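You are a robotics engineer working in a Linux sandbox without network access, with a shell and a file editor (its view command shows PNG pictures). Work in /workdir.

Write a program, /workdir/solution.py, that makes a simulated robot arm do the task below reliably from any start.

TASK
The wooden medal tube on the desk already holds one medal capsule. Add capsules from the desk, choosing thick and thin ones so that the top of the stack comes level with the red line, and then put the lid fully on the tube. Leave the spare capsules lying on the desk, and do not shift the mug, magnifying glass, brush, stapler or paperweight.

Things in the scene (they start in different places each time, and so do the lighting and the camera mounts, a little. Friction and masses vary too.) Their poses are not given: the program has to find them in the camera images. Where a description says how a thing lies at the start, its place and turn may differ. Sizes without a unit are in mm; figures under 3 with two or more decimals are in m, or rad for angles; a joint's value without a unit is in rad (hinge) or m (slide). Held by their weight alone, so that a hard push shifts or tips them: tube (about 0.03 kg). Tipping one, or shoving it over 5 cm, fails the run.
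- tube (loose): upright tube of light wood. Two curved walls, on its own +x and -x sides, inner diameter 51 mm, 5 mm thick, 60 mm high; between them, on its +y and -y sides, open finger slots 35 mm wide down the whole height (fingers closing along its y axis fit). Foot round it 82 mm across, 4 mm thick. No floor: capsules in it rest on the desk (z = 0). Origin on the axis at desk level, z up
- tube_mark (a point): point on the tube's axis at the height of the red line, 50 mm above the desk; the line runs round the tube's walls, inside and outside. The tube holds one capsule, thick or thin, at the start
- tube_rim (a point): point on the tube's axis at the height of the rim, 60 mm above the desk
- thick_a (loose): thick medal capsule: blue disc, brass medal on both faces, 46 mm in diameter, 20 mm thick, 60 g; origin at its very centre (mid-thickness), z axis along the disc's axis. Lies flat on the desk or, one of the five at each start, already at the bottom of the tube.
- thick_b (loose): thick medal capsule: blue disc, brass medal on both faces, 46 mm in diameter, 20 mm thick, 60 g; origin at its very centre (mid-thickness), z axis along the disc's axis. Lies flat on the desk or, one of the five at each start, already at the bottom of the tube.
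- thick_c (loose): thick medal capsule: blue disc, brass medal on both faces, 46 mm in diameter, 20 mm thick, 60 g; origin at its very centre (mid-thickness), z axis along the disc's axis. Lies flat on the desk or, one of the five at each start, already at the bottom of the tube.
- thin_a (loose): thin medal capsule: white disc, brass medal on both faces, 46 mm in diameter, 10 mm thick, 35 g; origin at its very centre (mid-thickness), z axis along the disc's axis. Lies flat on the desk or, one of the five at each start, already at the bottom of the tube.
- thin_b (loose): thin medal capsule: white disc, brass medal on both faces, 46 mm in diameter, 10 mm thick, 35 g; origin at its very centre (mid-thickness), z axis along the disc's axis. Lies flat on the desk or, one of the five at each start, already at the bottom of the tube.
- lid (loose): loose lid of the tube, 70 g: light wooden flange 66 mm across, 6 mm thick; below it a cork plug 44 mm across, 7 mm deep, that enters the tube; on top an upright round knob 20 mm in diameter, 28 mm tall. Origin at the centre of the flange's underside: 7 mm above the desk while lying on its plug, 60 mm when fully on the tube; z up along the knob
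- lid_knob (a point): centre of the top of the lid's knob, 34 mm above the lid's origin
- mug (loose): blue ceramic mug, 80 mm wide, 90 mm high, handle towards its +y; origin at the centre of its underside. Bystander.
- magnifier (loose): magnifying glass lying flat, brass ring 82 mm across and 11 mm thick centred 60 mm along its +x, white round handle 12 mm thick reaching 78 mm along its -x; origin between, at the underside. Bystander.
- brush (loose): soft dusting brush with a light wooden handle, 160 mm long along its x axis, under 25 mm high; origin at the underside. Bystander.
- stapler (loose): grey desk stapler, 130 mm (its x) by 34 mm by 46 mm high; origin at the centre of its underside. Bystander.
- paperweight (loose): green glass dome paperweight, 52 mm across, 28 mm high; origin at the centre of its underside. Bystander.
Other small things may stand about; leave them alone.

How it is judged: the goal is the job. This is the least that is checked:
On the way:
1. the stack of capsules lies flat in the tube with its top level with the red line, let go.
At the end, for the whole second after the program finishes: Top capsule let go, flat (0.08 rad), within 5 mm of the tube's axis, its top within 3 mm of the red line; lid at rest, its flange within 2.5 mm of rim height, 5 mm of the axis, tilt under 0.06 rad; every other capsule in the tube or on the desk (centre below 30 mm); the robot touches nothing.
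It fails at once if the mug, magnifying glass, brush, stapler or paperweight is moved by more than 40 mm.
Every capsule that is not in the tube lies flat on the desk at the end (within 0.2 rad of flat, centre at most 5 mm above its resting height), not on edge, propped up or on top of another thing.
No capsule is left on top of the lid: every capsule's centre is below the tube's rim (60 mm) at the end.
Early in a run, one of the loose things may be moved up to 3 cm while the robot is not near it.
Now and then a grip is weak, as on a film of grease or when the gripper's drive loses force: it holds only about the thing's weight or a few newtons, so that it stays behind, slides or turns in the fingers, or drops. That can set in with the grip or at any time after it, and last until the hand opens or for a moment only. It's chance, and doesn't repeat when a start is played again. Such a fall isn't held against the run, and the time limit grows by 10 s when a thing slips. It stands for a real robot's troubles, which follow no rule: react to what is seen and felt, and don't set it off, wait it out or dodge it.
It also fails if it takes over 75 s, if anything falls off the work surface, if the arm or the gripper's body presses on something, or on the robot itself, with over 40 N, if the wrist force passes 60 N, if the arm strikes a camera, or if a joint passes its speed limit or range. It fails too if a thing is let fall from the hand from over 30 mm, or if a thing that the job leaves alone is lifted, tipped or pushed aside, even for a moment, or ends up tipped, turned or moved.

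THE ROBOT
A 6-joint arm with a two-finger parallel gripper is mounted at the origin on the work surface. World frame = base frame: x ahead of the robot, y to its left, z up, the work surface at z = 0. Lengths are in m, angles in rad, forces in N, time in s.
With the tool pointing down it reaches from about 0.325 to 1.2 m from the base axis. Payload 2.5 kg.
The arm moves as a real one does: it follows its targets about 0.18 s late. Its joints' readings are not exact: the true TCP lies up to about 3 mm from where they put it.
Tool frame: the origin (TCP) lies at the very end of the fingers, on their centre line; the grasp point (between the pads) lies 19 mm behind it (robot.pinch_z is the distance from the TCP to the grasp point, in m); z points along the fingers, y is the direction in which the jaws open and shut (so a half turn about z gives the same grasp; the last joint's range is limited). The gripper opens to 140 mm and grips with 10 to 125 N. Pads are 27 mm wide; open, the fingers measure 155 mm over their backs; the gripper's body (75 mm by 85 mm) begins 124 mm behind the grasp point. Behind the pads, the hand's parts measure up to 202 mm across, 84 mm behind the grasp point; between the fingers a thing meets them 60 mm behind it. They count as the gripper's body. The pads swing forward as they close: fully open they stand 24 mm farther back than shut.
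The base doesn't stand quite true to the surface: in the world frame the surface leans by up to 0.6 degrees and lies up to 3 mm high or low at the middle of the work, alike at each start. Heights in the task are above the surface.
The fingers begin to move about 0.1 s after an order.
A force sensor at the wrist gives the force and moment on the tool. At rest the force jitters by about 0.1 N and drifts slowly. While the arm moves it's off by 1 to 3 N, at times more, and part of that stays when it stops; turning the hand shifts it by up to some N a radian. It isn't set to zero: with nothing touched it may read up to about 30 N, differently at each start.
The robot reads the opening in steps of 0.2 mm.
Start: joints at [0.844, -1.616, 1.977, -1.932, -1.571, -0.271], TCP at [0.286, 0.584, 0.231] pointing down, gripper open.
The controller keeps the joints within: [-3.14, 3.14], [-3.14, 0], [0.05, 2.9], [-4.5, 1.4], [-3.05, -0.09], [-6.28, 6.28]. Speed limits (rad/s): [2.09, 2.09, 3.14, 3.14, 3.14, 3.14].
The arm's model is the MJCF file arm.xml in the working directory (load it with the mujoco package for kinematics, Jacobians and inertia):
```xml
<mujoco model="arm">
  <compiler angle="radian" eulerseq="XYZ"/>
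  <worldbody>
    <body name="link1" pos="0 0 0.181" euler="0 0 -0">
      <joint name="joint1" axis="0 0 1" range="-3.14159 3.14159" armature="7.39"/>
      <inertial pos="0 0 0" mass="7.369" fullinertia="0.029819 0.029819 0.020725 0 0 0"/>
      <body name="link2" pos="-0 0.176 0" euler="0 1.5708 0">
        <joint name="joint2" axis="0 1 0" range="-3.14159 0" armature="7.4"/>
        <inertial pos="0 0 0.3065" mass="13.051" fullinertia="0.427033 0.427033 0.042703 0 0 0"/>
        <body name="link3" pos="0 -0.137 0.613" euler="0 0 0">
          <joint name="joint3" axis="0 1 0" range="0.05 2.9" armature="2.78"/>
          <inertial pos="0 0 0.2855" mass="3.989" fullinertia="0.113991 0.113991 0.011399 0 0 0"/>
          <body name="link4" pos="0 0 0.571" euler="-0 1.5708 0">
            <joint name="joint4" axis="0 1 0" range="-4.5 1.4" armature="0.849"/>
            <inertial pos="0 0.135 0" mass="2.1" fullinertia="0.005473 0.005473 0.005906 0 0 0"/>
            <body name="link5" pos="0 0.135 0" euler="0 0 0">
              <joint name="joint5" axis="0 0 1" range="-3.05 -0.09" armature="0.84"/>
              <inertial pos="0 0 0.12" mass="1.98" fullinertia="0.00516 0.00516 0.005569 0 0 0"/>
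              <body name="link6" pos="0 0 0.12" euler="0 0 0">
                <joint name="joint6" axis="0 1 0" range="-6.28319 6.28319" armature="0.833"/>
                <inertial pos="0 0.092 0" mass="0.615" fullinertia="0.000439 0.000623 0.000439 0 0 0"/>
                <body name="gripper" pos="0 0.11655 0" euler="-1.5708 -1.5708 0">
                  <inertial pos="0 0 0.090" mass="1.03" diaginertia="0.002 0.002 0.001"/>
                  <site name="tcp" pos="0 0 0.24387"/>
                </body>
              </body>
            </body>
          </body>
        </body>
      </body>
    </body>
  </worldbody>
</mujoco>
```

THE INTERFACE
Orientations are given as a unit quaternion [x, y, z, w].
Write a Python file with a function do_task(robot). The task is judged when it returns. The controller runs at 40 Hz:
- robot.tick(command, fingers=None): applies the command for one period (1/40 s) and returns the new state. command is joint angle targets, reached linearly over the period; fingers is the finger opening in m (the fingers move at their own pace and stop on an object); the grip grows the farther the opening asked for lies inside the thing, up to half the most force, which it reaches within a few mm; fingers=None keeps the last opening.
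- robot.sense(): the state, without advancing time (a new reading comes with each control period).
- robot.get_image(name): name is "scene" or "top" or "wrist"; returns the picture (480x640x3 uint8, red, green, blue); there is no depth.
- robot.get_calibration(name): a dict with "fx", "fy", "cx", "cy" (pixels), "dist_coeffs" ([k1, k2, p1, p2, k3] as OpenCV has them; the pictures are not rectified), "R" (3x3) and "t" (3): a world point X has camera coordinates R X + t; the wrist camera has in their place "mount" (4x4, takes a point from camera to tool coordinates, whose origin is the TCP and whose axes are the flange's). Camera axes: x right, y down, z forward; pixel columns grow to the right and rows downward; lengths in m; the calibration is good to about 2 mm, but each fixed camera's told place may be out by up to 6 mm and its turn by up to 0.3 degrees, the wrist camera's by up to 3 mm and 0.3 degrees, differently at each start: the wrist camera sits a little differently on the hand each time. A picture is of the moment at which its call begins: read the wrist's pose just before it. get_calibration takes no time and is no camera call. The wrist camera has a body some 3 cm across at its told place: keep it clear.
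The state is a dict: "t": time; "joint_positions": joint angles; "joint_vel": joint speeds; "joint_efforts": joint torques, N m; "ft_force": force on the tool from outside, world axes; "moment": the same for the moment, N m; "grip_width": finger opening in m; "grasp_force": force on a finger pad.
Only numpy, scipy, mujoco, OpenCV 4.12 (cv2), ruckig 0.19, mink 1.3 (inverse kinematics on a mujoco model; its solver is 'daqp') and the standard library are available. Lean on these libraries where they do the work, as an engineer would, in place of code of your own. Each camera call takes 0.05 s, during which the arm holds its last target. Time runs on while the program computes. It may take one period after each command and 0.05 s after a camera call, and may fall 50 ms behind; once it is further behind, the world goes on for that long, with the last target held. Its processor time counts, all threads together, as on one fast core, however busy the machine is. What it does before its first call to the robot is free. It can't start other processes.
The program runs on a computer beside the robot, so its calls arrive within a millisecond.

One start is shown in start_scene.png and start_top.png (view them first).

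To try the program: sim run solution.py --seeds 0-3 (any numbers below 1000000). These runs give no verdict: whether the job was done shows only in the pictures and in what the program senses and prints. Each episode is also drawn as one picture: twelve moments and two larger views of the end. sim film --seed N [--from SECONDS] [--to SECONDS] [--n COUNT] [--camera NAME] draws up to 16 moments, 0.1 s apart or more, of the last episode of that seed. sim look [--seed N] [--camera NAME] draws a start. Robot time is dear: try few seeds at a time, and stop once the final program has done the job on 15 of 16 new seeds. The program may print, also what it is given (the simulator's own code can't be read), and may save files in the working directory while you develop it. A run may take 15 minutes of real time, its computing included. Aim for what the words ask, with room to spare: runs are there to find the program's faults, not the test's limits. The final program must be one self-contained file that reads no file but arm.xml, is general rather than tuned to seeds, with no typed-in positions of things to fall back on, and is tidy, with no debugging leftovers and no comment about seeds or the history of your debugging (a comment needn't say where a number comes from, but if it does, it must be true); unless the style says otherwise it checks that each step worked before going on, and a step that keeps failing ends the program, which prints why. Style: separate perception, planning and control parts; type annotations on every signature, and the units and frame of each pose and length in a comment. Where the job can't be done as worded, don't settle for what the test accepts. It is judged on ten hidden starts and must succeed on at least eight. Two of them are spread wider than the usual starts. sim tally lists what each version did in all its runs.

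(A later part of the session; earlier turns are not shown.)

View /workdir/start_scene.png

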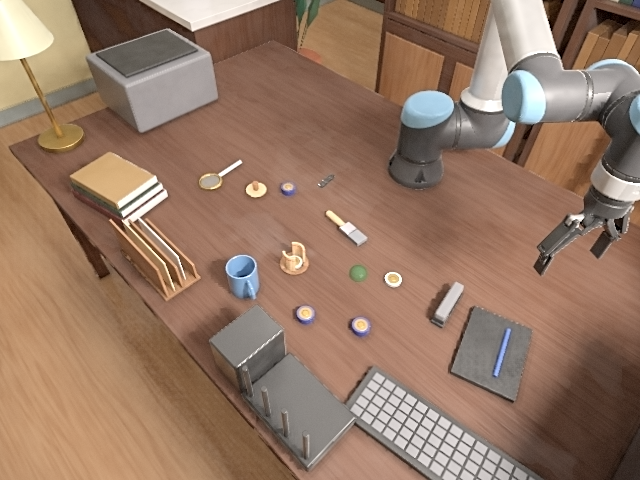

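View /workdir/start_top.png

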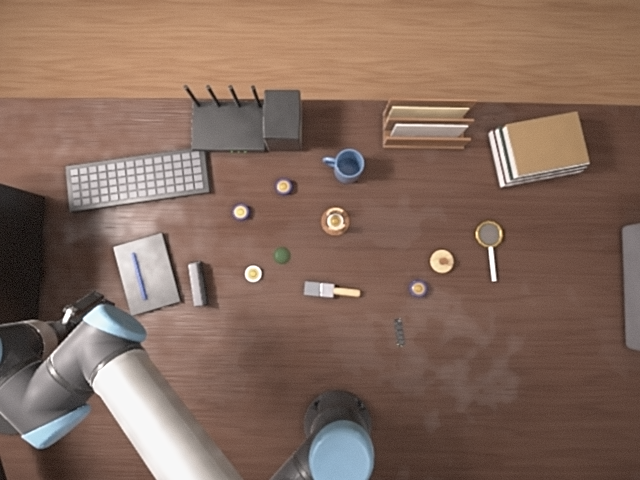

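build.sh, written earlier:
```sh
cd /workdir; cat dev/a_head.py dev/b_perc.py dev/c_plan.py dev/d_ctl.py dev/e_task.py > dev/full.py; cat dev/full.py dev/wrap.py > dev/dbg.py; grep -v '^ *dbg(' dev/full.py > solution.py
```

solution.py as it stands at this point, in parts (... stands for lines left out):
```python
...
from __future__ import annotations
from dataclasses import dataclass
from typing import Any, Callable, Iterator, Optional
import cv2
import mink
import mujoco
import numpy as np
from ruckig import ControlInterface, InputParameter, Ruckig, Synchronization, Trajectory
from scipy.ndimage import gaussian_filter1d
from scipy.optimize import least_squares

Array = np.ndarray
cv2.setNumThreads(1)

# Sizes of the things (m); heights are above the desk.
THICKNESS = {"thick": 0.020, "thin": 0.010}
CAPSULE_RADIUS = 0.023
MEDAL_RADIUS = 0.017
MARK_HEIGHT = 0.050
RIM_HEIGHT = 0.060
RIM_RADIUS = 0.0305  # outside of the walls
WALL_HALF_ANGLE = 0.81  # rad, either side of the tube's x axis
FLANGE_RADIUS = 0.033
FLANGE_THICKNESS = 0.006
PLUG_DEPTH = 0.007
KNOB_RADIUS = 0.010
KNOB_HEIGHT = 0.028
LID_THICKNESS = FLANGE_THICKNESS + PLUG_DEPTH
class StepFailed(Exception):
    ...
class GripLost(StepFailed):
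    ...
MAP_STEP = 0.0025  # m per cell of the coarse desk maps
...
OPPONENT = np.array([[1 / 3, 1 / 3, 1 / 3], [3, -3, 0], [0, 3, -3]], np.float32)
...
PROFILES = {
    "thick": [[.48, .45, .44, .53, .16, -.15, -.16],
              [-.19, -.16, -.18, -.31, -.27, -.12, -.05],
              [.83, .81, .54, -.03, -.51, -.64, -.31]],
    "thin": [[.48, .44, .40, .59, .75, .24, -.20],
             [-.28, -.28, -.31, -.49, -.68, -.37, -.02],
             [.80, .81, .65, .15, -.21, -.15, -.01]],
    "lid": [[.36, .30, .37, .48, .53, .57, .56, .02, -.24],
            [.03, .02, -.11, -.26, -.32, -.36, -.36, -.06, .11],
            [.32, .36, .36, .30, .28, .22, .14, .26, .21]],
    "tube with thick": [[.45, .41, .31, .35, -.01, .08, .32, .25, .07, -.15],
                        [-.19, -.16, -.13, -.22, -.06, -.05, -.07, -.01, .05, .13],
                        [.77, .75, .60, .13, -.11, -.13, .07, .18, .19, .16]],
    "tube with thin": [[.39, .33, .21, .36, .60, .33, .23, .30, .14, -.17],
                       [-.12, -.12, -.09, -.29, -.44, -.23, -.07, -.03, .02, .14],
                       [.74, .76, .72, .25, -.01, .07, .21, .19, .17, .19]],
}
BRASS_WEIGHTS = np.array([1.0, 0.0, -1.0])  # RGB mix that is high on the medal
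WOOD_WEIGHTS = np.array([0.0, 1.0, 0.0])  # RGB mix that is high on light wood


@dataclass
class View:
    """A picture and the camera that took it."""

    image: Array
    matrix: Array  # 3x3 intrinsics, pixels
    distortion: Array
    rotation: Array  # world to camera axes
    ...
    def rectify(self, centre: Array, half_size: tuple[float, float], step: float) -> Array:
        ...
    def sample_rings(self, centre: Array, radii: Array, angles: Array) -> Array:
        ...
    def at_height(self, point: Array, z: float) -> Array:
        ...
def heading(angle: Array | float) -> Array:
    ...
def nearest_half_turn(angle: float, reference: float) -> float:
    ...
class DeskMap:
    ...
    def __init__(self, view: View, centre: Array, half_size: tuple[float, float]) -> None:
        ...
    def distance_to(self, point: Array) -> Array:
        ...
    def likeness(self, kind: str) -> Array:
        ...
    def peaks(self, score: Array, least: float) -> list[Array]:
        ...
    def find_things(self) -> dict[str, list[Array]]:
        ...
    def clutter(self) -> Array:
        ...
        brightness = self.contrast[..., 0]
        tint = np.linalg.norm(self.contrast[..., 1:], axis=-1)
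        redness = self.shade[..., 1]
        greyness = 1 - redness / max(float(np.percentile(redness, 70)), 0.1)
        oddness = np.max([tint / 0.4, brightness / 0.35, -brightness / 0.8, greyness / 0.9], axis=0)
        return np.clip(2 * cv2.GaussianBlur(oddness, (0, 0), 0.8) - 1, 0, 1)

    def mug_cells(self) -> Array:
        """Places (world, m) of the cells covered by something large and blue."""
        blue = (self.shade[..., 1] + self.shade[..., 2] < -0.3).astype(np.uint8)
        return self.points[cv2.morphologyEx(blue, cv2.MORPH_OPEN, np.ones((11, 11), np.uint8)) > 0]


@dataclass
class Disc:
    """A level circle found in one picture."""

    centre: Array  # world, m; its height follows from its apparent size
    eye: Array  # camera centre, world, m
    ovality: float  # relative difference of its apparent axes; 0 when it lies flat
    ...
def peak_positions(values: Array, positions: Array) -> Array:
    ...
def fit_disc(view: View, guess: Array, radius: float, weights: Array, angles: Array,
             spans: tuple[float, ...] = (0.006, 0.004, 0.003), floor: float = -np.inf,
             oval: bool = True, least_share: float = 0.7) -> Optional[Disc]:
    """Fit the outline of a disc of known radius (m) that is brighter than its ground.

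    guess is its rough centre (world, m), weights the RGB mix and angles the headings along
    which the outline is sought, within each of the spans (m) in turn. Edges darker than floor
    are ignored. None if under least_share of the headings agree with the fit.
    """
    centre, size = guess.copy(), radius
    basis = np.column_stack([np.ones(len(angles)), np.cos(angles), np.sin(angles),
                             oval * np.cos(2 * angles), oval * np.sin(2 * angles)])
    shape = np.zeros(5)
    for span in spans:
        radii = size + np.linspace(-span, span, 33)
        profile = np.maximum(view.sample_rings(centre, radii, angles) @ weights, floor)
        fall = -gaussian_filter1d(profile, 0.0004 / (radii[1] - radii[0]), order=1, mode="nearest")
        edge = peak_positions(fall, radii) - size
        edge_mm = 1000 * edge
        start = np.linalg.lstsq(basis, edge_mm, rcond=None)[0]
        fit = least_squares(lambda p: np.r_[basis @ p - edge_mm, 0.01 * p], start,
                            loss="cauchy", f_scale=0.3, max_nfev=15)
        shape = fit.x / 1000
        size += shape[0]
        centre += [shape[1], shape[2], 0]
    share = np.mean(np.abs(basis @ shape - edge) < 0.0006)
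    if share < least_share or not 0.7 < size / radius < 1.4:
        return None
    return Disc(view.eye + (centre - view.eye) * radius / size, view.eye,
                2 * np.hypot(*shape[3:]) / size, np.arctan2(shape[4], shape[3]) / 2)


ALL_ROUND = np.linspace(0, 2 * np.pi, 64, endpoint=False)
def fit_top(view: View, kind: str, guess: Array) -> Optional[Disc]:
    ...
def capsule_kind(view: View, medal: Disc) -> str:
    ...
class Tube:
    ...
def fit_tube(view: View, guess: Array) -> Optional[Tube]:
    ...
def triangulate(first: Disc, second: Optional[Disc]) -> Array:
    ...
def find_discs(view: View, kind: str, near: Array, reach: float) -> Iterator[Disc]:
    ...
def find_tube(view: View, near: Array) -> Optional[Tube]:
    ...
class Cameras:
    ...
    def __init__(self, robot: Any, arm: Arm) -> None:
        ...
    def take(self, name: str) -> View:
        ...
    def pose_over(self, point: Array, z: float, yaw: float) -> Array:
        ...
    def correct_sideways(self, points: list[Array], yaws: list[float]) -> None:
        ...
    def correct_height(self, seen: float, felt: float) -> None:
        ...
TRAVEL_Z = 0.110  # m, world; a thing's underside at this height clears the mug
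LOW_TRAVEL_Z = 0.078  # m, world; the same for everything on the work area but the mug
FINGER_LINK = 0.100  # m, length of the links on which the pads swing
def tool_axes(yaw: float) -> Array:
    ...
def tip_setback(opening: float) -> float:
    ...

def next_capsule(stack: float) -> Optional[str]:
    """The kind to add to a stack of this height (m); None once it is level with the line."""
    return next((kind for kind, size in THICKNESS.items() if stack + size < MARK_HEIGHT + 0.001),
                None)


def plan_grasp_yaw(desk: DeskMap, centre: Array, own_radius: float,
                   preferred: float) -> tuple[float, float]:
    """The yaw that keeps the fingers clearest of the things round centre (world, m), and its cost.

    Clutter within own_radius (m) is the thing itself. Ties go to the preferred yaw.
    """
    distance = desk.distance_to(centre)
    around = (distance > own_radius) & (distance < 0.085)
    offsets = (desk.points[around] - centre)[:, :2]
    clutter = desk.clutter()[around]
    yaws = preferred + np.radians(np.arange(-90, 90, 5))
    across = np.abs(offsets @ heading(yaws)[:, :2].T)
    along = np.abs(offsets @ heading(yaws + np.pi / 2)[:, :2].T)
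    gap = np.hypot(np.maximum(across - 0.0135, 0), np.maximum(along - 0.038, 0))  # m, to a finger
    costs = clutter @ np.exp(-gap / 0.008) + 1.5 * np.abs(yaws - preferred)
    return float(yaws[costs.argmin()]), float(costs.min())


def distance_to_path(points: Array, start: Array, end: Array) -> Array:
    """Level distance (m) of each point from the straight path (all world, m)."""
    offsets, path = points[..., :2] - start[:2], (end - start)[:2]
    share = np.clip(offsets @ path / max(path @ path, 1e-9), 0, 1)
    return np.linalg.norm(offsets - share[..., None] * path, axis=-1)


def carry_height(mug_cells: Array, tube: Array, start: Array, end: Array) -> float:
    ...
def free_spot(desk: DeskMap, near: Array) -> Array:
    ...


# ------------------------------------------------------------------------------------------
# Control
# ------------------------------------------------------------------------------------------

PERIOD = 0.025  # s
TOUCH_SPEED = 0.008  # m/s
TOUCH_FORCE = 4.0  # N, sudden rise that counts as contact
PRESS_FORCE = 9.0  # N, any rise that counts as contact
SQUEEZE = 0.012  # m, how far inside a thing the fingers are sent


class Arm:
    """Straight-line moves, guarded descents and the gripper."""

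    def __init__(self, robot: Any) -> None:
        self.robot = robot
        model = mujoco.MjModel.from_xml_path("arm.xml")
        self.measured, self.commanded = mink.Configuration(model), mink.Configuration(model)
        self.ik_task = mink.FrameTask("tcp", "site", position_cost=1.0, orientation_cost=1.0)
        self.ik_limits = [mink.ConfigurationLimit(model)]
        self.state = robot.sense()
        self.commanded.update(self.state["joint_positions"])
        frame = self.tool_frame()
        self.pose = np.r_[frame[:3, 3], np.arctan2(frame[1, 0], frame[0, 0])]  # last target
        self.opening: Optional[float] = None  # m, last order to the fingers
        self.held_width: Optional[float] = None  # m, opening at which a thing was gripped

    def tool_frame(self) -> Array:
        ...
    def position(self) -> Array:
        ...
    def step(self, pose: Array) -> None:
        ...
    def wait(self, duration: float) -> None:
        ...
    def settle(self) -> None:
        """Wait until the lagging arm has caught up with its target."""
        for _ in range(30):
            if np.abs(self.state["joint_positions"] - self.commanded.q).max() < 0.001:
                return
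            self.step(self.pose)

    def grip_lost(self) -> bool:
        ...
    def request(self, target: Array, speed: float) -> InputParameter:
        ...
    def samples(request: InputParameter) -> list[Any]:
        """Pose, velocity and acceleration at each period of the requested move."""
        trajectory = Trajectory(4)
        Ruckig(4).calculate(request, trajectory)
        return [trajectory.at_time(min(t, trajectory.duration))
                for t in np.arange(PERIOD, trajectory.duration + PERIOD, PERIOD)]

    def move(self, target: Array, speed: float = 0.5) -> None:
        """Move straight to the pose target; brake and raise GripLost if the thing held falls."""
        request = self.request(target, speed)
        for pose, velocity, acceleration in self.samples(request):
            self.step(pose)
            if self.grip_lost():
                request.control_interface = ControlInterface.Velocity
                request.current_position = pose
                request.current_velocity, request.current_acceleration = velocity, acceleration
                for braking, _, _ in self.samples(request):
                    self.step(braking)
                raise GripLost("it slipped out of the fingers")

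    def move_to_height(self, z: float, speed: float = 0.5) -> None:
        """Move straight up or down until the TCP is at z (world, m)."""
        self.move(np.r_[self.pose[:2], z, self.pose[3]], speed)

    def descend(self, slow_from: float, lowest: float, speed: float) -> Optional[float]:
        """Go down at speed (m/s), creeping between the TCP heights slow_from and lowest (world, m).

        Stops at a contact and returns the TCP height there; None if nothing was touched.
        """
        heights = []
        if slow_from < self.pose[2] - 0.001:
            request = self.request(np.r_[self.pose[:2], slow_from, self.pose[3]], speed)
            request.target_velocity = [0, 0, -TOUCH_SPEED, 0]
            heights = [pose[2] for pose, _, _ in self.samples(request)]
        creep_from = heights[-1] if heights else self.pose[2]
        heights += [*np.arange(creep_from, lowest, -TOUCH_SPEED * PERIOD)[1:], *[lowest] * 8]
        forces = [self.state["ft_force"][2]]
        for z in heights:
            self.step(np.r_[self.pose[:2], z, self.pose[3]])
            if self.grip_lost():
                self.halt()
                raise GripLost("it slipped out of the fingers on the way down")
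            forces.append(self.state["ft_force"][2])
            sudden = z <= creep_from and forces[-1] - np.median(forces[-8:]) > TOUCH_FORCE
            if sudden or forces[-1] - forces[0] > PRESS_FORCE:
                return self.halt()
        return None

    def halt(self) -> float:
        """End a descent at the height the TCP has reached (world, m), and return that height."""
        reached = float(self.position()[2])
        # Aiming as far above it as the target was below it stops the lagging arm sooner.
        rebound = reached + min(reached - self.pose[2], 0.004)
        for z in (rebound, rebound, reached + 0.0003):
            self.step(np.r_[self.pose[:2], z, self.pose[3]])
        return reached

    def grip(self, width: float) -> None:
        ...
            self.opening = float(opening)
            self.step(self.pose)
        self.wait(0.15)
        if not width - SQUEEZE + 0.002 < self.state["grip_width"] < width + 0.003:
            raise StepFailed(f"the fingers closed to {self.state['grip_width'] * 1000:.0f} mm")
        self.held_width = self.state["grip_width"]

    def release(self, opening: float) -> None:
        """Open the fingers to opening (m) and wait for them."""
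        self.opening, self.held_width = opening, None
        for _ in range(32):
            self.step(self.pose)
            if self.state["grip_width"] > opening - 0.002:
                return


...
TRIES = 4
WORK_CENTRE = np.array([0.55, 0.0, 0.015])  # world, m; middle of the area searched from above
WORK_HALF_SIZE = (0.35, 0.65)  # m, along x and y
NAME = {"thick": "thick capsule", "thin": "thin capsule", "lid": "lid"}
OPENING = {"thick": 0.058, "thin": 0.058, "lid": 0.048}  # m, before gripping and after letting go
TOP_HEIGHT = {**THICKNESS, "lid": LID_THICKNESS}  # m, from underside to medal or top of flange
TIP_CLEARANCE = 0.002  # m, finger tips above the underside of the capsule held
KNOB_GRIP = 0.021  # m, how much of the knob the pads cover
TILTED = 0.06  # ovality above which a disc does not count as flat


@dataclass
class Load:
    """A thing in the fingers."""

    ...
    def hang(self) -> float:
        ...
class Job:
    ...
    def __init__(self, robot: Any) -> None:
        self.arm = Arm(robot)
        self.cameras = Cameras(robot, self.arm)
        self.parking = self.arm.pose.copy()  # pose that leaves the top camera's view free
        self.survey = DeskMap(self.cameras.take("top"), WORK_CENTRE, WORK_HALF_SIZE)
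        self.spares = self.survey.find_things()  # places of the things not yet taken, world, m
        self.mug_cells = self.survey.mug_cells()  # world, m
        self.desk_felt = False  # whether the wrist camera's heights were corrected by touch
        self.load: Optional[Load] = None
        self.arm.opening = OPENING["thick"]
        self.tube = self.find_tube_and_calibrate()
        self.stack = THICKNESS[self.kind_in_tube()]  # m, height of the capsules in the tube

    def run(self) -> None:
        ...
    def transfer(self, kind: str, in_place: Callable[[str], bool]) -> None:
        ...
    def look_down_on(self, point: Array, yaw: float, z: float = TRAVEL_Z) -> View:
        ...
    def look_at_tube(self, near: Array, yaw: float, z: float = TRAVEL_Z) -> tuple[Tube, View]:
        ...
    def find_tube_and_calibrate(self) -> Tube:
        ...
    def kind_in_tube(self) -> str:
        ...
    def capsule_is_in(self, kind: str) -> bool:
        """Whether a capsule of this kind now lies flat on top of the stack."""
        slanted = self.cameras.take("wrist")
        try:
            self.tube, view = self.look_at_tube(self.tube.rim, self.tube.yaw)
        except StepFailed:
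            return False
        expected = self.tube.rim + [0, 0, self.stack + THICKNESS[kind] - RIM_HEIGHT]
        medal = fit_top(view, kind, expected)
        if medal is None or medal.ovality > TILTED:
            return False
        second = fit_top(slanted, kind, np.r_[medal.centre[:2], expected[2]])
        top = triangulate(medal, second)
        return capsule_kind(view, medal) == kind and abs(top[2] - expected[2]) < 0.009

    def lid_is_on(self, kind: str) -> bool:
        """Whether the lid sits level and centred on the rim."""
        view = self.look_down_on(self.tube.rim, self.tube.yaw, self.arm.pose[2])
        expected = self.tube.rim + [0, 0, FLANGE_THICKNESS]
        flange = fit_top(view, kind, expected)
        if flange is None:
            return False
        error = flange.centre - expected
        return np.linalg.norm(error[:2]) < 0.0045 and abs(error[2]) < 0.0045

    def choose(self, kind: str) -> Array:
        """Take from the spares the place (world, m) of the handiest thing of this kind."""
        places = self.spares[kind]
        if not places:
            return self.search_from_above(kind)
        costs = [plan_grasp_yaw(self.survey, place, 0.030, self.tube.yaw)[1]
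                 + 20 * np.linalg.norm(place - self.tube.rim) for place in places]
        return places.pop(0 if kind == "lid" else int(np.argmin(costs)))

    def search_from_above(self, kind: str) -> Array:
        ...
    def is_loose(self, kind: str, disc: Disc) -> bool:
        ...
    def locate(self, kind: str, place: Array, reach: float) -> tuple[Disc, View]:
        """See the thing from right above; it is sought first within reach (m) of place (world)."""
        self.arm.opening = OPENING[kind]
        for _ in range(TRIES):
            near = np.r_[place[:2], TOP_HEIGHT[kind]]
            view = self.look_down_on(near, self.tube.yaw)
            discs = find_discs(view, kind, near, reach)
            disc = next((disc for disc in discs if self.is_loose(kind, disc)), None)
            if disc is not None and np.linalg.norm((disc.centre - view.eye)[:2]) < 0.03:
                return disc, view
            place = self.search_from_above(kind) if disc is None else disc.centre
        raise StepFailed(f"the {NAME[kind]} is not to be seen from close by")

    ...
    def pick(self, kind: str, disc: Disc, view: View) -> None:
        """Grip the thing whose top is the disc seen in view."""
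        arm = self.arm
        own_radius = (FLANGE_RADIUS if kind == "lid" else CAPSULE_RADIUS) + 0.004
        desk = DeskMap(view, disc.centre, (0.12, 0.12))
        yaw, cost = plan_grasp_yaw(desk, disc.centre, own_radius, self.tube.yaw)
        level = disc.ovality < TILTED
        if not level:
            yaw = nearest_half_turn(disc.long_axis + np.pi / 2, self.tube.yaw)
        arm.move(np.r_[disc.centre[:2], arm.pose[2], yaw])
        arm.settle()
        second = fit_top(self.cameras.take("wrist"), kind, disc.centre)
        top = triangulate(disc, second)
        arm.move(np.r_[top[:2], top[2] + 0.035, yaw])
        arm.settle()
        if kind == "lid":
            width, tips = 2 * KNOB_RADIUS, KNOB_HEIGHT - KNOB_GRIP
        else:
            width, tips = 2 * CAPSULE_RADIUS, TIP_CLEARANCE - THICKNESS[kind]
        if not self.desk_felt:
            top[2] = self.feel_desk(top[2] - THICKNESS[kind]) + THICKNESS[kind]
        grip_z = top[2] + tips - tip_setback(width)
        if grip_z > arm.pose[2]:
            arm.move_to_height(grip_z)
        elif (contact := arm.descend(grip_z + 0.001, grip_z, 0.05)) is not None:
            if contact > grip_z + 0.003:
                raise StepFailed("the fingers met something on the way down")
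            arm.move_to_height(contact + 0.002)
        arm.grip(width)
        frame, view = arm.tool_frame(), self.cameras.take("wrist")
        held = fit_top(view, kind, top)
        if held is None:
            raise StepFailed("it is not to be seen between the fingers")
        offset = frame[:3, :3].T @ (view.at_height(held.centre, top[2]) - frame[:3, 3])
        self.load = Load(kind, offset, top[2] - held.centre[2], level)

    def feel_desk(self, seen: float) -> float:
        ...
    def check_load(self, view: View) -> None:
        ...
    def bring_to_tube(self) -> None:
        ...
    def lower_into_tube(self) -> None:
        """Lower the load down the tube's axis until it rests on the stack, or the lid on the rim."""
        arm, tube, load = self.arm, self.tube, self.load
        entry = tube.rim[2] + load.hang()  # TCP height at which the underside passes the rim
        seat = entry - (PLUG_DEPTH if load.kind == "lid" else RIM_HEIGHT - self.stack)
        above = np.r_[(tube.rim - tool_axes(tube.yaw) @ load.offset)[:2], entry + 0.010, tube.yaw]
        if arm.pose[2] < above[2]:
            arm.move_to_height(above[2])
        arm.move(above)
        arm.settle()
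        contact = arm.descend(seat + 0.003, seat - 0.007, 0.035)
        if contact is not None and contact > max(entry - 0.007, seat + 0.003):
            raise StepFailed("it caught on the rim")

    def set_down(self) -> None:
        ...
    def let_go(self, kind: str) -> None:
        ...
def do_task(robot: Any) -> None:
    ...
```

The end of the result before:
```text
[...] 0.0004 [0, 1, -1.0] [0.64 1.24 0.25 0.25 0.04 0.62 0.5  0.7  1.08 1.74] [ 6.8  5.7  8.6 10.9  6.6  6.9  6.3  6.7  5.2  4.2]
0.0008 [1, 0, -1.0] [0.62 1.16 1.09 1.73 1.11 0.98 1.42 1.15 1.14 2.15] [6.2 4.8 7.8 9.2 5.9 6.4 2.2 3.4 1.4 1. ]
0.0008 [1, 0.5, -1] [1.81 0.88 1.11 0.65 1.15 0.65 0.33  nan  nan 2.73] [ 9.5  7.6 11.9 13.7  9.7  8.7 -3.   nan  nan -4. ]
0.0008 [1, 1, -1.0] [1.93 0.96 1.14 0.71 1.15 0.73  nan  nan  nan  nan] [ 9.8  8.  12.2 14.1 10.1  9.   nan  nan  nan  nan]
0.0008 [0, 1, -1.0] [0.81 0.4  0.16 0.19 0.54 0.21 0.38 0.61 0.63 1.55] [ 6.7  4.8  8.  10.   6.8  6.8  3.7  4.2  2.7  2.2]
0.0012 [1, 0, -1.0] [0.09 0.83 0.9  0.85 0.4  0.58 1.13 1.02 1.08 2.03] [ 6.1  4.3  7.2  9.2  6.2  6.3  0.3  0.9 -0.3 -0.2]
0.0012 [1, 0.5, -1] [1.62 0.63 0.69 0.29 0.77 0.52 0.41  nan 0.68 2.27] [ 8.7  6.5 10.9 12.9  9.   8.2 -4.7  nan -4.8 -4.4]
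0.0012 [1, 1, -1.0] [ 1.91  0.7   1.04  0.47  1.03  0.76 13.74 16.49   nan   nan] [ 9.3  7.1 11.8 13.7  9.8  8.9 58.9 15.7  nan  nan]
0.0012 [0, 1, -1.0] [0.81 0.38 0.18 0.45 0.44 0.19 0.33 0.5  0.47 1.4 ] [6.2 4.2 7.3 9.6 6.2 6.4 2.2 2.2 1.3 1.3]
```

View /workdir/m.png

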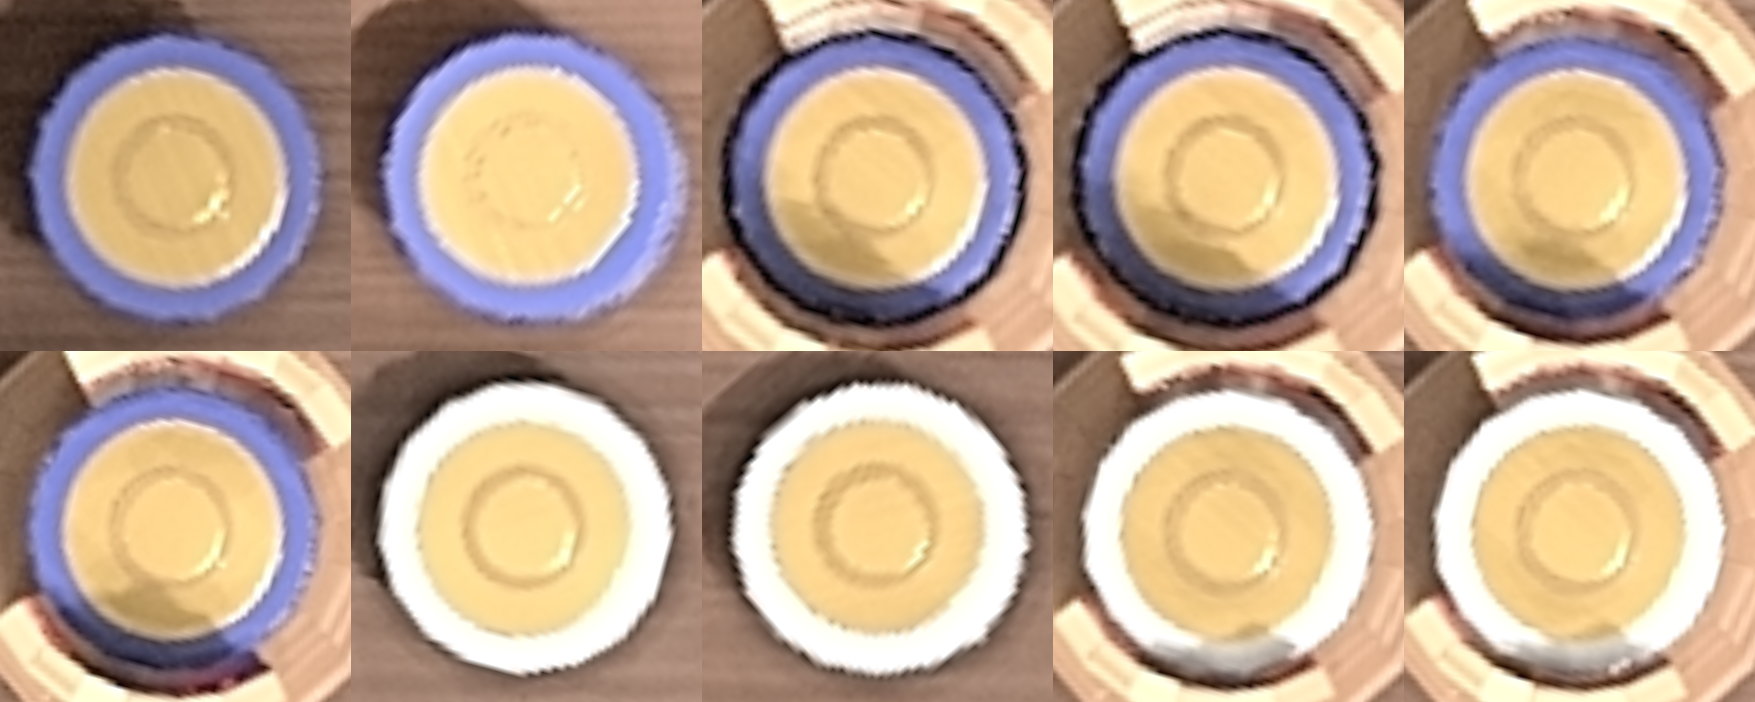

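```bash
cd /workdir; python - <<'E'
exec(open('dev/ed.py').read())
rep('a_head','MEDAL_RADIUS = 0.017','MEDAL_RADIUS = 0.0173  # as it appears in the pictures')
rep('b_perc','np.array([1.0, 0.0, -1.0])','np.array([0.0, 1.0, -1.0])')
rep('b_perc','(0.006, 0.004, 0.003)','(0.006, 0.004, 0.004)')
rep('b_perc','gaussian_filter1d(profile, 0.0004 / (radii[1] - radii[0]), order=1, mode="nearest")','gaussian_filter1d(profile, 3.2, order=1, mode="nearest")')
span('b_perc','    def mug_cells','@dataclass\nclass Disc','''    def mug(self) -> Array:
        """Mask of the cells covered by something large and blue."""
        blue = (self.shade[..., 1] + self.shade[..., 2] < -0.3).astype(np.uint8)
        return cv2.morphologyEx(blue, cv2.MORPH_OPEN, np.ones((11, 11), np.uint8)) > 0


''')
rep('e_task','self.survey.mug_cells()','self.survey.points[self.survey.mug()]')
span('c_plan','def plan_grasp_yaw','def distance_to_path','''def plan_grasp_yaw(desk: DeskMap, centre: Array, own_radius: float, tube: Tube) -> tuple[float, float]:
    """The yaw that keeps the hand clearest of the things round centre (world, m), and its cost.

    Clutter within own_radius (m) is the thing itself. Ties go to the tube's yaw.
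    """
    distance = desk.distance_to(centre)
    around = (distance > own_radius) & (distance < 0.095)
    offsets = (desk.points[around] - centre)[:, :2]
    tall = desk.mug() | (desk.distance_to(tube.rim) < RIM_RADIUS)
    yaws = tube.yaw + np.radians(np.arange(-90, 90, 5))
    across = np.abs(offsets @ heading(yaws)[:, :2].T)
    along = np.abs(offsets @ heading(yaws + np.pi / 2)[:, :2].T)
    costs = 4 * np.abs(yaws - tube.yaw)
    # Half sizes (m) of the open pads, which pass everything, and of the links higher up.
    for cells, half_width, half_length in ((desk.clutter(), 0.0135, 0.038), (tall, 0.02, 0.062)):
        gap = np.hypot(np.maximum(across - half_width, 0), np.maximum(along - half_length, 0))
        costs += cells[around] @ np.exp(-gap / 0.008)
    return float(yaws[costs.argmin()]), float(costs.min())


def viewing_yaw(point: Array, preferred: float) -> float:
    """A yaw at which the wrist camera can be over point (world, m) with the TCP within reach."""
    if np.linalg.norm((point - 0.076 * heading(preferred))[:2]) > 0.34:
        return preferred
    return nearest_half_turn(np.arctan2(point[1], point[0]) + np.pi / 2, preferred)


''')
rep('e_task','plan_grasp_yaw(self.survey, place, 0.030, self.tube.yaw)','plan_grasp_yaw(self.survey, place, 0.030, self.tube)')
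rep('e_task','own_radius, self.tube.yaw)','own_radius, self.tube)')
rep('e_task','self.look_down_on(near, self.tube.yaw)','self.look_down_on(near, viewing_yaw(near, self.tube.yaw))')
rep('e_task','TILTED = 0.06','TILTED = 0.045')
rep('e_task','seat - 0.007, 0.035','seat - 0.009, 0.035')
span('e_task','''        view = self.look_down_on(self.tube.rim, self.tube.yaw, self''','    def choose','''        slanted = self.cameras.take("wrist")
        view = self.look_down_on(self.tube.rim, self.tube.yaw, self.arm.pose[2])
        expected = self.tube.rim + [0, 0, FLANGE_THICKNESS]
        flange = fit_top(view, kind, expected)
        if flange is None or flange.ovality > TILTED:
            return False
        second = fit_top(slanted, kind, view.at_height(flange.centre, expected[2]))
        error = triangulate(flange, second) - expected
        dbg("lid", error * 1e3, (flange.centre - expected) * 1e3, flange.ovality, second and second.ovality)
        return np.linalg.norm(error[:2]) < 0.0045 and abs(error[2]) < 0.004

''')
# control
rep('d_ctl','SQUEEZE = 0.012 ','''FIRM_GRIP = 30.0  # N on a pad
JOINT_SPEEDS = 0.75 * np.array([2.09, 2.09, 3.14, 3.14, 3.14, 3.14])  # rad/s allowed
SQUEEZE = 0.012 ''')
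span('d_ctl','    def step(','    def wait(','''    def solve(self, pose: Array, start: Array) -> Array:
        """Joint angles for a pose that lies close to that of the joint angles start."""
        self.solver.update(start)
        self.ik_task.set_target(mink.SE3.from_rotation_and_translation(
            mink.SO3.from_matrix(tool_axes(pose[3])), np.array(pose[:3])))
        for _ in range(2):
            velocity = mink.solve_ik(self.solver, [self.ik_task], PERIOD, "daqp", damping=1e-8,
                                     limits=self.ik_limits)
            self.solver.integrate_inplace(velocity, PERIOD)
        return self.solver.q

    def step(self, pose: Array) -> None:
        """Send the arm to a nearby pose for one period."""
        self.pose, self.joints = np.array(pose), self.solve(pose, self.joints)
        self.state = self.robot.tick(self.joints, self.opening)

''')
rep('d_ctl','self.measured, self.commanded = ','self.measured, self.solver = ')
rep('d_ctl','self.commanded.update(self.state["joint_positions"])','self.joints = np.array(self.state["joint_positions"])  # last joint targets')
rep('d_ctl','self.commanded.q).max()','self.joints).max()')
rep('d_ctl','''    def move(self, target: Array, speed: float = 0.5) -> None:
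        """Move straight to the pose target; brake and raise GripLost if the thing held falls."""
        request = self.request(target, speed)
''','''    def joint_speed_share(self, request: InputParameter) -> float:
        """The largest share of an allowed joint speed that the requested move needs."""
        joints = [self.joints]
        for pose, _, _ in self.samples(request)[3::4]:
            joints.append(self.solve(pose, joints[-1]))
        return float(np.max(np.abs(np.diff(joints, axis=0)) / (4 * PERIOD * JOINT_SPEEDS), initial=0))

    def move(self, target: Array) -> None:
        """Move straight to the pose target; brake and raise GripLost if the thing held falls."""
        request = self.request(target, TRAVEL_SPEED)
        while (share := self.joint_speed_share(request)) > 1:
            request.max_velocity = [0.95 * limit / share for limit in request.max_velocity]
''')
rep('d_ctl','z: float, speed: float = 0.5)','z: float)')
rep('d_ctl','z, self.pose[3]], speed)\n\n    def descend','z, self.pose[3]])\n\n    def descend')
rep('d_ctl','TOUCH_SPEED = 0.008','TRAVEL_SPEED = 0.5  # m/s along each axis\nTOUCH_SPEED = 0.008')
span('d_ctl','    def grip(','    def release','''    def squeeze(self, width: float) -> None:
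        """Close the fingers on a thing of this width (m), slowly for the last few mm."""
        for opening in np.arange(self.state["grip_width"], width + 0.003, -0.005):
            self.opening = float(opening)
            self.step(self.pose)
        # The pads creep forward as they bite, so the hand backs off to spare the desk.
        for opening in np.arange(width + 0.003, width - SQUEEZE, -0.0008):
            self.opening = float(opening)
            self.step(self.pose + [0, 0, 0.00008 * (opening > width - 0.004), 0])
        self.wait(0.15)

    def grip(self, width: float) -> None:
        """Grip a thing of this width (m), opening and closing again if the hold feels weak."""
        start = self.pose.copy()
        for _ in range(3):
            self.squeeze(width)
            closed_to = self.state["grip_width"]
            if not width - SQUEEZE + 0.002 < closed_to < width + 0.003:
                raise StepFailed(f"the fingers closed to {closed_to * 1000:.0f} mm")
            if self.state["grasp_force"] > FIRM_GRIP:
                self.held_width = closed_to
                return
            print("The grip is weak; gripping again.")
            self.release(width + 0.010)
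            self.move(start)
        raise StepFailed("the grip stays weak")

''')
E
cat > dev/drop.py <<'E'

_s2 = Arm.step
_job = {}
_init = Job.run
def _run(self): _job['j'] = self; _init(self)
Job.run = _run
_state = {'n': 0, 'done': set()}
def _s3(self, pose):
    j = _job.get('j')
    if j and j.load and _state['n'] == 0:
        key = (j.load.kind, round(j.stack, 2)); i = {0.01: 0, 0.02: 0, 0.03: 1, 0.04: 1, 0.05: 2}[key[1]]
        d = np.linalg.norm((self.position() - j.tube.rim)[:2])
        plan = PLANS[int(abs(self.robot.get_calibration('top')['t'][0]) * 1e5) % len(PLANS)]
        if i not in _state['done'] and plan[i] and d < plan[i] and self.position()[2] > 0.06:
            _state['done'].add(i); _state['n'] = 5; dbg('INDUCED DROP', key, d)
    if _state['n']:
        _state['n'] -= 1; keep = self.opening; self.opening = self.state['grip_width'] + 0.0 if False else (0.05 if j.load and j.load.kind != 'lid' else 0.024); _s2(self, pose); self.opening = keep
    else: _s2(self, pose)
Arm.step = _s3
E
sh dev/build.sh; (cat dev/dbg.py dev/drop.py; echo 'PLANS=[(0.16,0,0.14)]') > dev/drop1.py;  (cat dev/dbg.py dev/drop.py; echo 'PLANS=[(0,0.035,0.03)]') > dev/drop2.py; sim run dev/dbg.py --seeds 36-37; sim run dev/drop1.py --seeds 6; sim run dev/drop2.py --seeds 7
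```

```text
seed 36: ran (60.89 s, 0.34 s of it while the program computed)
  peaks (forces smoothed over 0.04 s; joint_speed as a share of its limit): {'wrist_N': 11.72, 'joint_speed': 0.66}
  printed:
    [4.3] cal [0.88 4.51 0.31] -0.114 -0.109
    [7.9] pick thick [630.5  148.86  17.15] [630.66 148.85  18.77] [630.5  148.82  16.95] oval 0.006 0.006 yaw 1.287 13.16
    [10.7] touch 3.101
    [11.7] grip 0.042 61.685 [ -0.99   0.34 -18.86] -1.312 0.011
    [14.1] tube [594.57  30.67  63.22] -0.109
    [14.1] load [ 0.05 -0.1  -0.16] -0.733 0.008 61.703
    [17.7] seat -2.388
    [20.1] stack [ 1.18  0.14 -0.37] [ 1.25 -0.12 -2.03] 0.013 True
    [23.2] pick thick [531.42 245.89  19.13] [531.57 245.87  23.29] [531.4  246.37  21.16] oval 0.004 0.006 yaw 1.285 14.605
    [26.4] grip 0.042 61.524 [ -0.96   0.34 -18.66] -3.216 0.014
    [28.7] tube [594.27  30.64  63.37] -0.111
    [28.7] load [-0.06 -0.1  -0.03] -0.283 0.008 61.685
    [31.8] seat -2.535
    [34.1] stack [ 0.82  0.05 -1.78] [ 0.87 -0.19  0.93] 0.011 True
    [37.2] pick lid [465.26 -90.36  11.49] [465.28 -90.51  13.74] [465.17 -89.7   14.39] oval 0.005 0.008 yaw 1.373 12.309
    [40.0] grip 0.015 60.922 [-0.56  0.54  7.7 ] -2.769 0.017
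    [42.4] tube [594.42  30.75  63.72] -0.112
    [42.4] load [-0.54 -0.42  1.22] 1.08 0.015 21.328
    [45.6] seat None
    [47.8] lid [ 1.   -0.09 -5.84] [ 1.   -0.19  2.89] 0.015 0.013
    [50.1] pick lid [596.28  30.65  66.47] [596.04  30.7   68.16] [596.3   30.76  66.89] oval 0.011 0.014 yaw 1.023 6.475
    [52.5] grip 0.015 60.93 [-0.2   0.38  7.71] -1.009 0.015
    [54.6] tube [594.72  30.66  64.14] -0.115
    [54.6] load [-0.51 -0.25  0.81] 1.228 0.016 60.948
    [57.3] seat -4.513
    [59.6] lid [ 0.77 -0.17 -3.48] [ 0.77 -0.19  0.85] 0.003 0.011
    Done: the stack is level with the line and the lid is on.
    key 724 t 59.5917
seed 37: ran (45.13 s, 0.28 s of it while the program computed)
  peaks (forces smoothed over 0.04 s; joint_speed as a share of its limit): {'wrist_N': 12.67, 'joint_speed': 0.67}
  printed:
    [4.1] cal [0.43 1.72 0.31] 0.238 0.234
    [7.2] pick thick [644.06 237.16  18.2 ] [644.04 237.12  17.67] [643.41 237.38  15.33] oval 0.011 0.006 yaw -0.638 7.851
    [10.2] touch 1.463
    [11.1] grip 0.042 61.678 [ -0.76  -0.03 -18.85] 1.308 0.001
    [13.3] tube [559.32 108.9   60.85] 0.237
    [13.3] load [ 0.02 -0.17 -0.06] -0.803 0.01 61.709
    [16.5] seat -1.015
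    [18.8] stack [ 0.49 -0.08 -1.83] [ 0.72 -0.46 -1.86] 0.008 True
    [21.5] pick thin [479.07 215.78   9.12] [479.04 215.75   4.17] [478.07 216.11   4.54] oval 0.015 0.008 yaw -0.636 7.542
    [24.5] grip 0.041 61.423 [-0.76 -0.1  -8.56] 2.643 0.009
    [26.6] tube [559.02 108.94  60.45] 0.232
    [26.6] load [ 0.04 -0.18 -0.13] -0.947 0.014 61.665
    [29.1] seat 0.065
    [31.3] stack [-0.06 -0.37 -1.74] [ 0.11 -0.66 -2.45] 0.005 True
    [34.4] pick lid [ 455.23 -208.62   13.  ] [ 455.12 -208.76   12.12] [ 454.73 -208.45   10.74] oval 0.005 0.009 yaw -0.637 6.414
    [37.1] grip 0.015 60.923 [-0.74 -0.06  7.68] 1.714 0.008
    [39.2] tube [559.13 108.99  60.81] 0.235
    [39.2] load [-0.25 -0.1   0.23] 0.553 0.02 60.941
    [41.6] seat -2.355
    [43.8] lid [ 0.48  0.04 -2.11] [ 0.71 -0.35  1.05] 0.008 0.015
    Done: the stack is level with the line and the lid is on.
    key 6199 t 43.8333
seed 36 drawn, picture: /workdir/pics/film_10_36.png
seed 37 drawn, picture: /workdir/pics/film_10_37.png
2 run
seed 6: ran (68.54 s, 0.54 s of it while the program computed)
  peaks (forces smoothed over 0.04 s; joint_speed as a share of its limit): {'wrist_N': 16.12, 'joint_speed': 0.59}
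  printed:
    [4.4] cal [2.02 2.63 0.48] -0.156 -0.153
    [7.4] pick thick [ 531.88 -149.84   23.53] [ 531.74 -150.05   22.55] [ 531.21 -149.66   20.65] oval 0.005 0.003 yaw -0.59 3.774
    [10.9] touch -2.352
    [11.9] grip 0.042 61.676 [ -0.5    0.38 -18.85] 1.315 0.007
    [12.8] INDUCED DROP ('thick', 0.02) 0.157
    The thick capsule: it slipped out of the fingers.
    [17.8] pick thick [510.27 -70.82  19.14] [510.25 -70.81  19.5 ] [510.29 -70.78  19.33] oval 0.004 0.004 yaw 0.719 7.588
    [21.0] grip 0.042 61.523 [ -0.37   0.34 -18.67] -1.519 0.011
    [23.1] tube [561.86  17.61  60.05] -0.157
    [23.1] load [-0.01  0.07  0.18] 0.54 0.003 61.692
    [26.3] seat -1.192
    [28.6] stack [0.58 0.27 0.2 ] [ 0.63  0.01 -0.32] 0.003 True
    [31.2] pick thin [510.29 288.47   8.63] [510.28 288.48   9.07] [510.03 288.43   7.5 ] oval 0.008 0.01 yaw -0.154 2.148
    [34.2] grip 0.041 61.45 [-0.39  0.31 -8.57] 1.242 0.004
    [36.3] tube [561.85  17.51  60.08] -0.159
    [36.3] load [-0.15 -0.22  0.26] -0.201 0.007 61.678
    [38.8] seat 0.078
    [41.1] stack [ 0.13 -0.21  0.06] [ 0.15 -0.31  1.37] 0.008 True
    [44.1] pick lid [ 610.1  -292.94   15.36] [ 609.91 -293.15   13.76] [ 609.6  -292.43   12.37] oval 0.004 0.009 yaw -1.113 6.462
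    [46.9] grip 0.015 60.926 [-0.23  0.15  7.67] 2.176 0.007
    [48.2] INDUCED DROP ('lid', 0.05) 0.138
    The lid: it slipped out of the fingers.
    [52.8] pick lid [562.7   18.49  52.8 ] [562.4   19.5   63.57] [559.41  17.93  40.46] oval 0.047 0.014 yaw -0.176 8.012
    The lid: the fingers closed to 9 mm.
    [59.4] pick lid [564.5   18.62  59.75] [564.53  18.52  55.75] [558.81  18.68  39.28] oval 0.128 0.006 yaw -0.339 8.205
    The lid: the fingers closed to 9 mm.
    Gave up: the lid is not to be found lying on the desk.
    key 1788 t 67.2417
seed 6 drawn, picture: /workdir/pics/film_11_6.png
1 run
seed 7: ran (35.79 s, 0.44 s of it while the program computed)
  peaks (forces smoothed over 0.04 s; joint_speed as a share of its limit): {'wrist_N': 9.98, 'joint_speed': 0.7}
  printed:
    [4.5] cal [0.57 1.1  0.25] -0.333 -0.333
    [8.1] pick thick [488.59 278.18  19.06] [488.57 278.16  21.67] [488.88 277.65  21.6 ] oval 0.012 0.01 yaw -1.381 10.755
    [11.4] touch -0.565
    [12.3] grip 0.042 61.678 [  0.13   0.23 -18.85] -3.128 0.016
    [14.7] tube [525.71 -15.39  60.81] -0.336
    [14.7] load [-0.14 -0.01  0.63] 1.045 0.007 61.698
    [18.1] seat -0.989
    [20.5] stack [ 0.38  0.08 -0.32] [ 0.37 -0.04  1.32] 0.008 True
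    [23.2] pick thick [652.75 150.96  20.19] [652.91 151.17  20.53] [652.14 151.49  16.87] oval 0.005 0.025 yaw -1.031 7.609
    [26.4] grip 0.042 61.543 [ -0.16   0.35 -18.65] 0.284 0.002
    [28.6] tube [525.77 -15.44  61.84] -0.335
    [28.6] load [ 0.01 -0.23 -0.22] -1.187 0.008 61.686
    [29.0] INDUCED DROP ('thick', 0.03) 0.035
    The thick capsule: it slipped out of the fingers on the way down.
    Gave up: the thick capsule is not to be found lying on the desk.
    key 3642 t 34.4917
seed 7 drawn, picture: /workdir/pics/film_12_7.png
1 run
```

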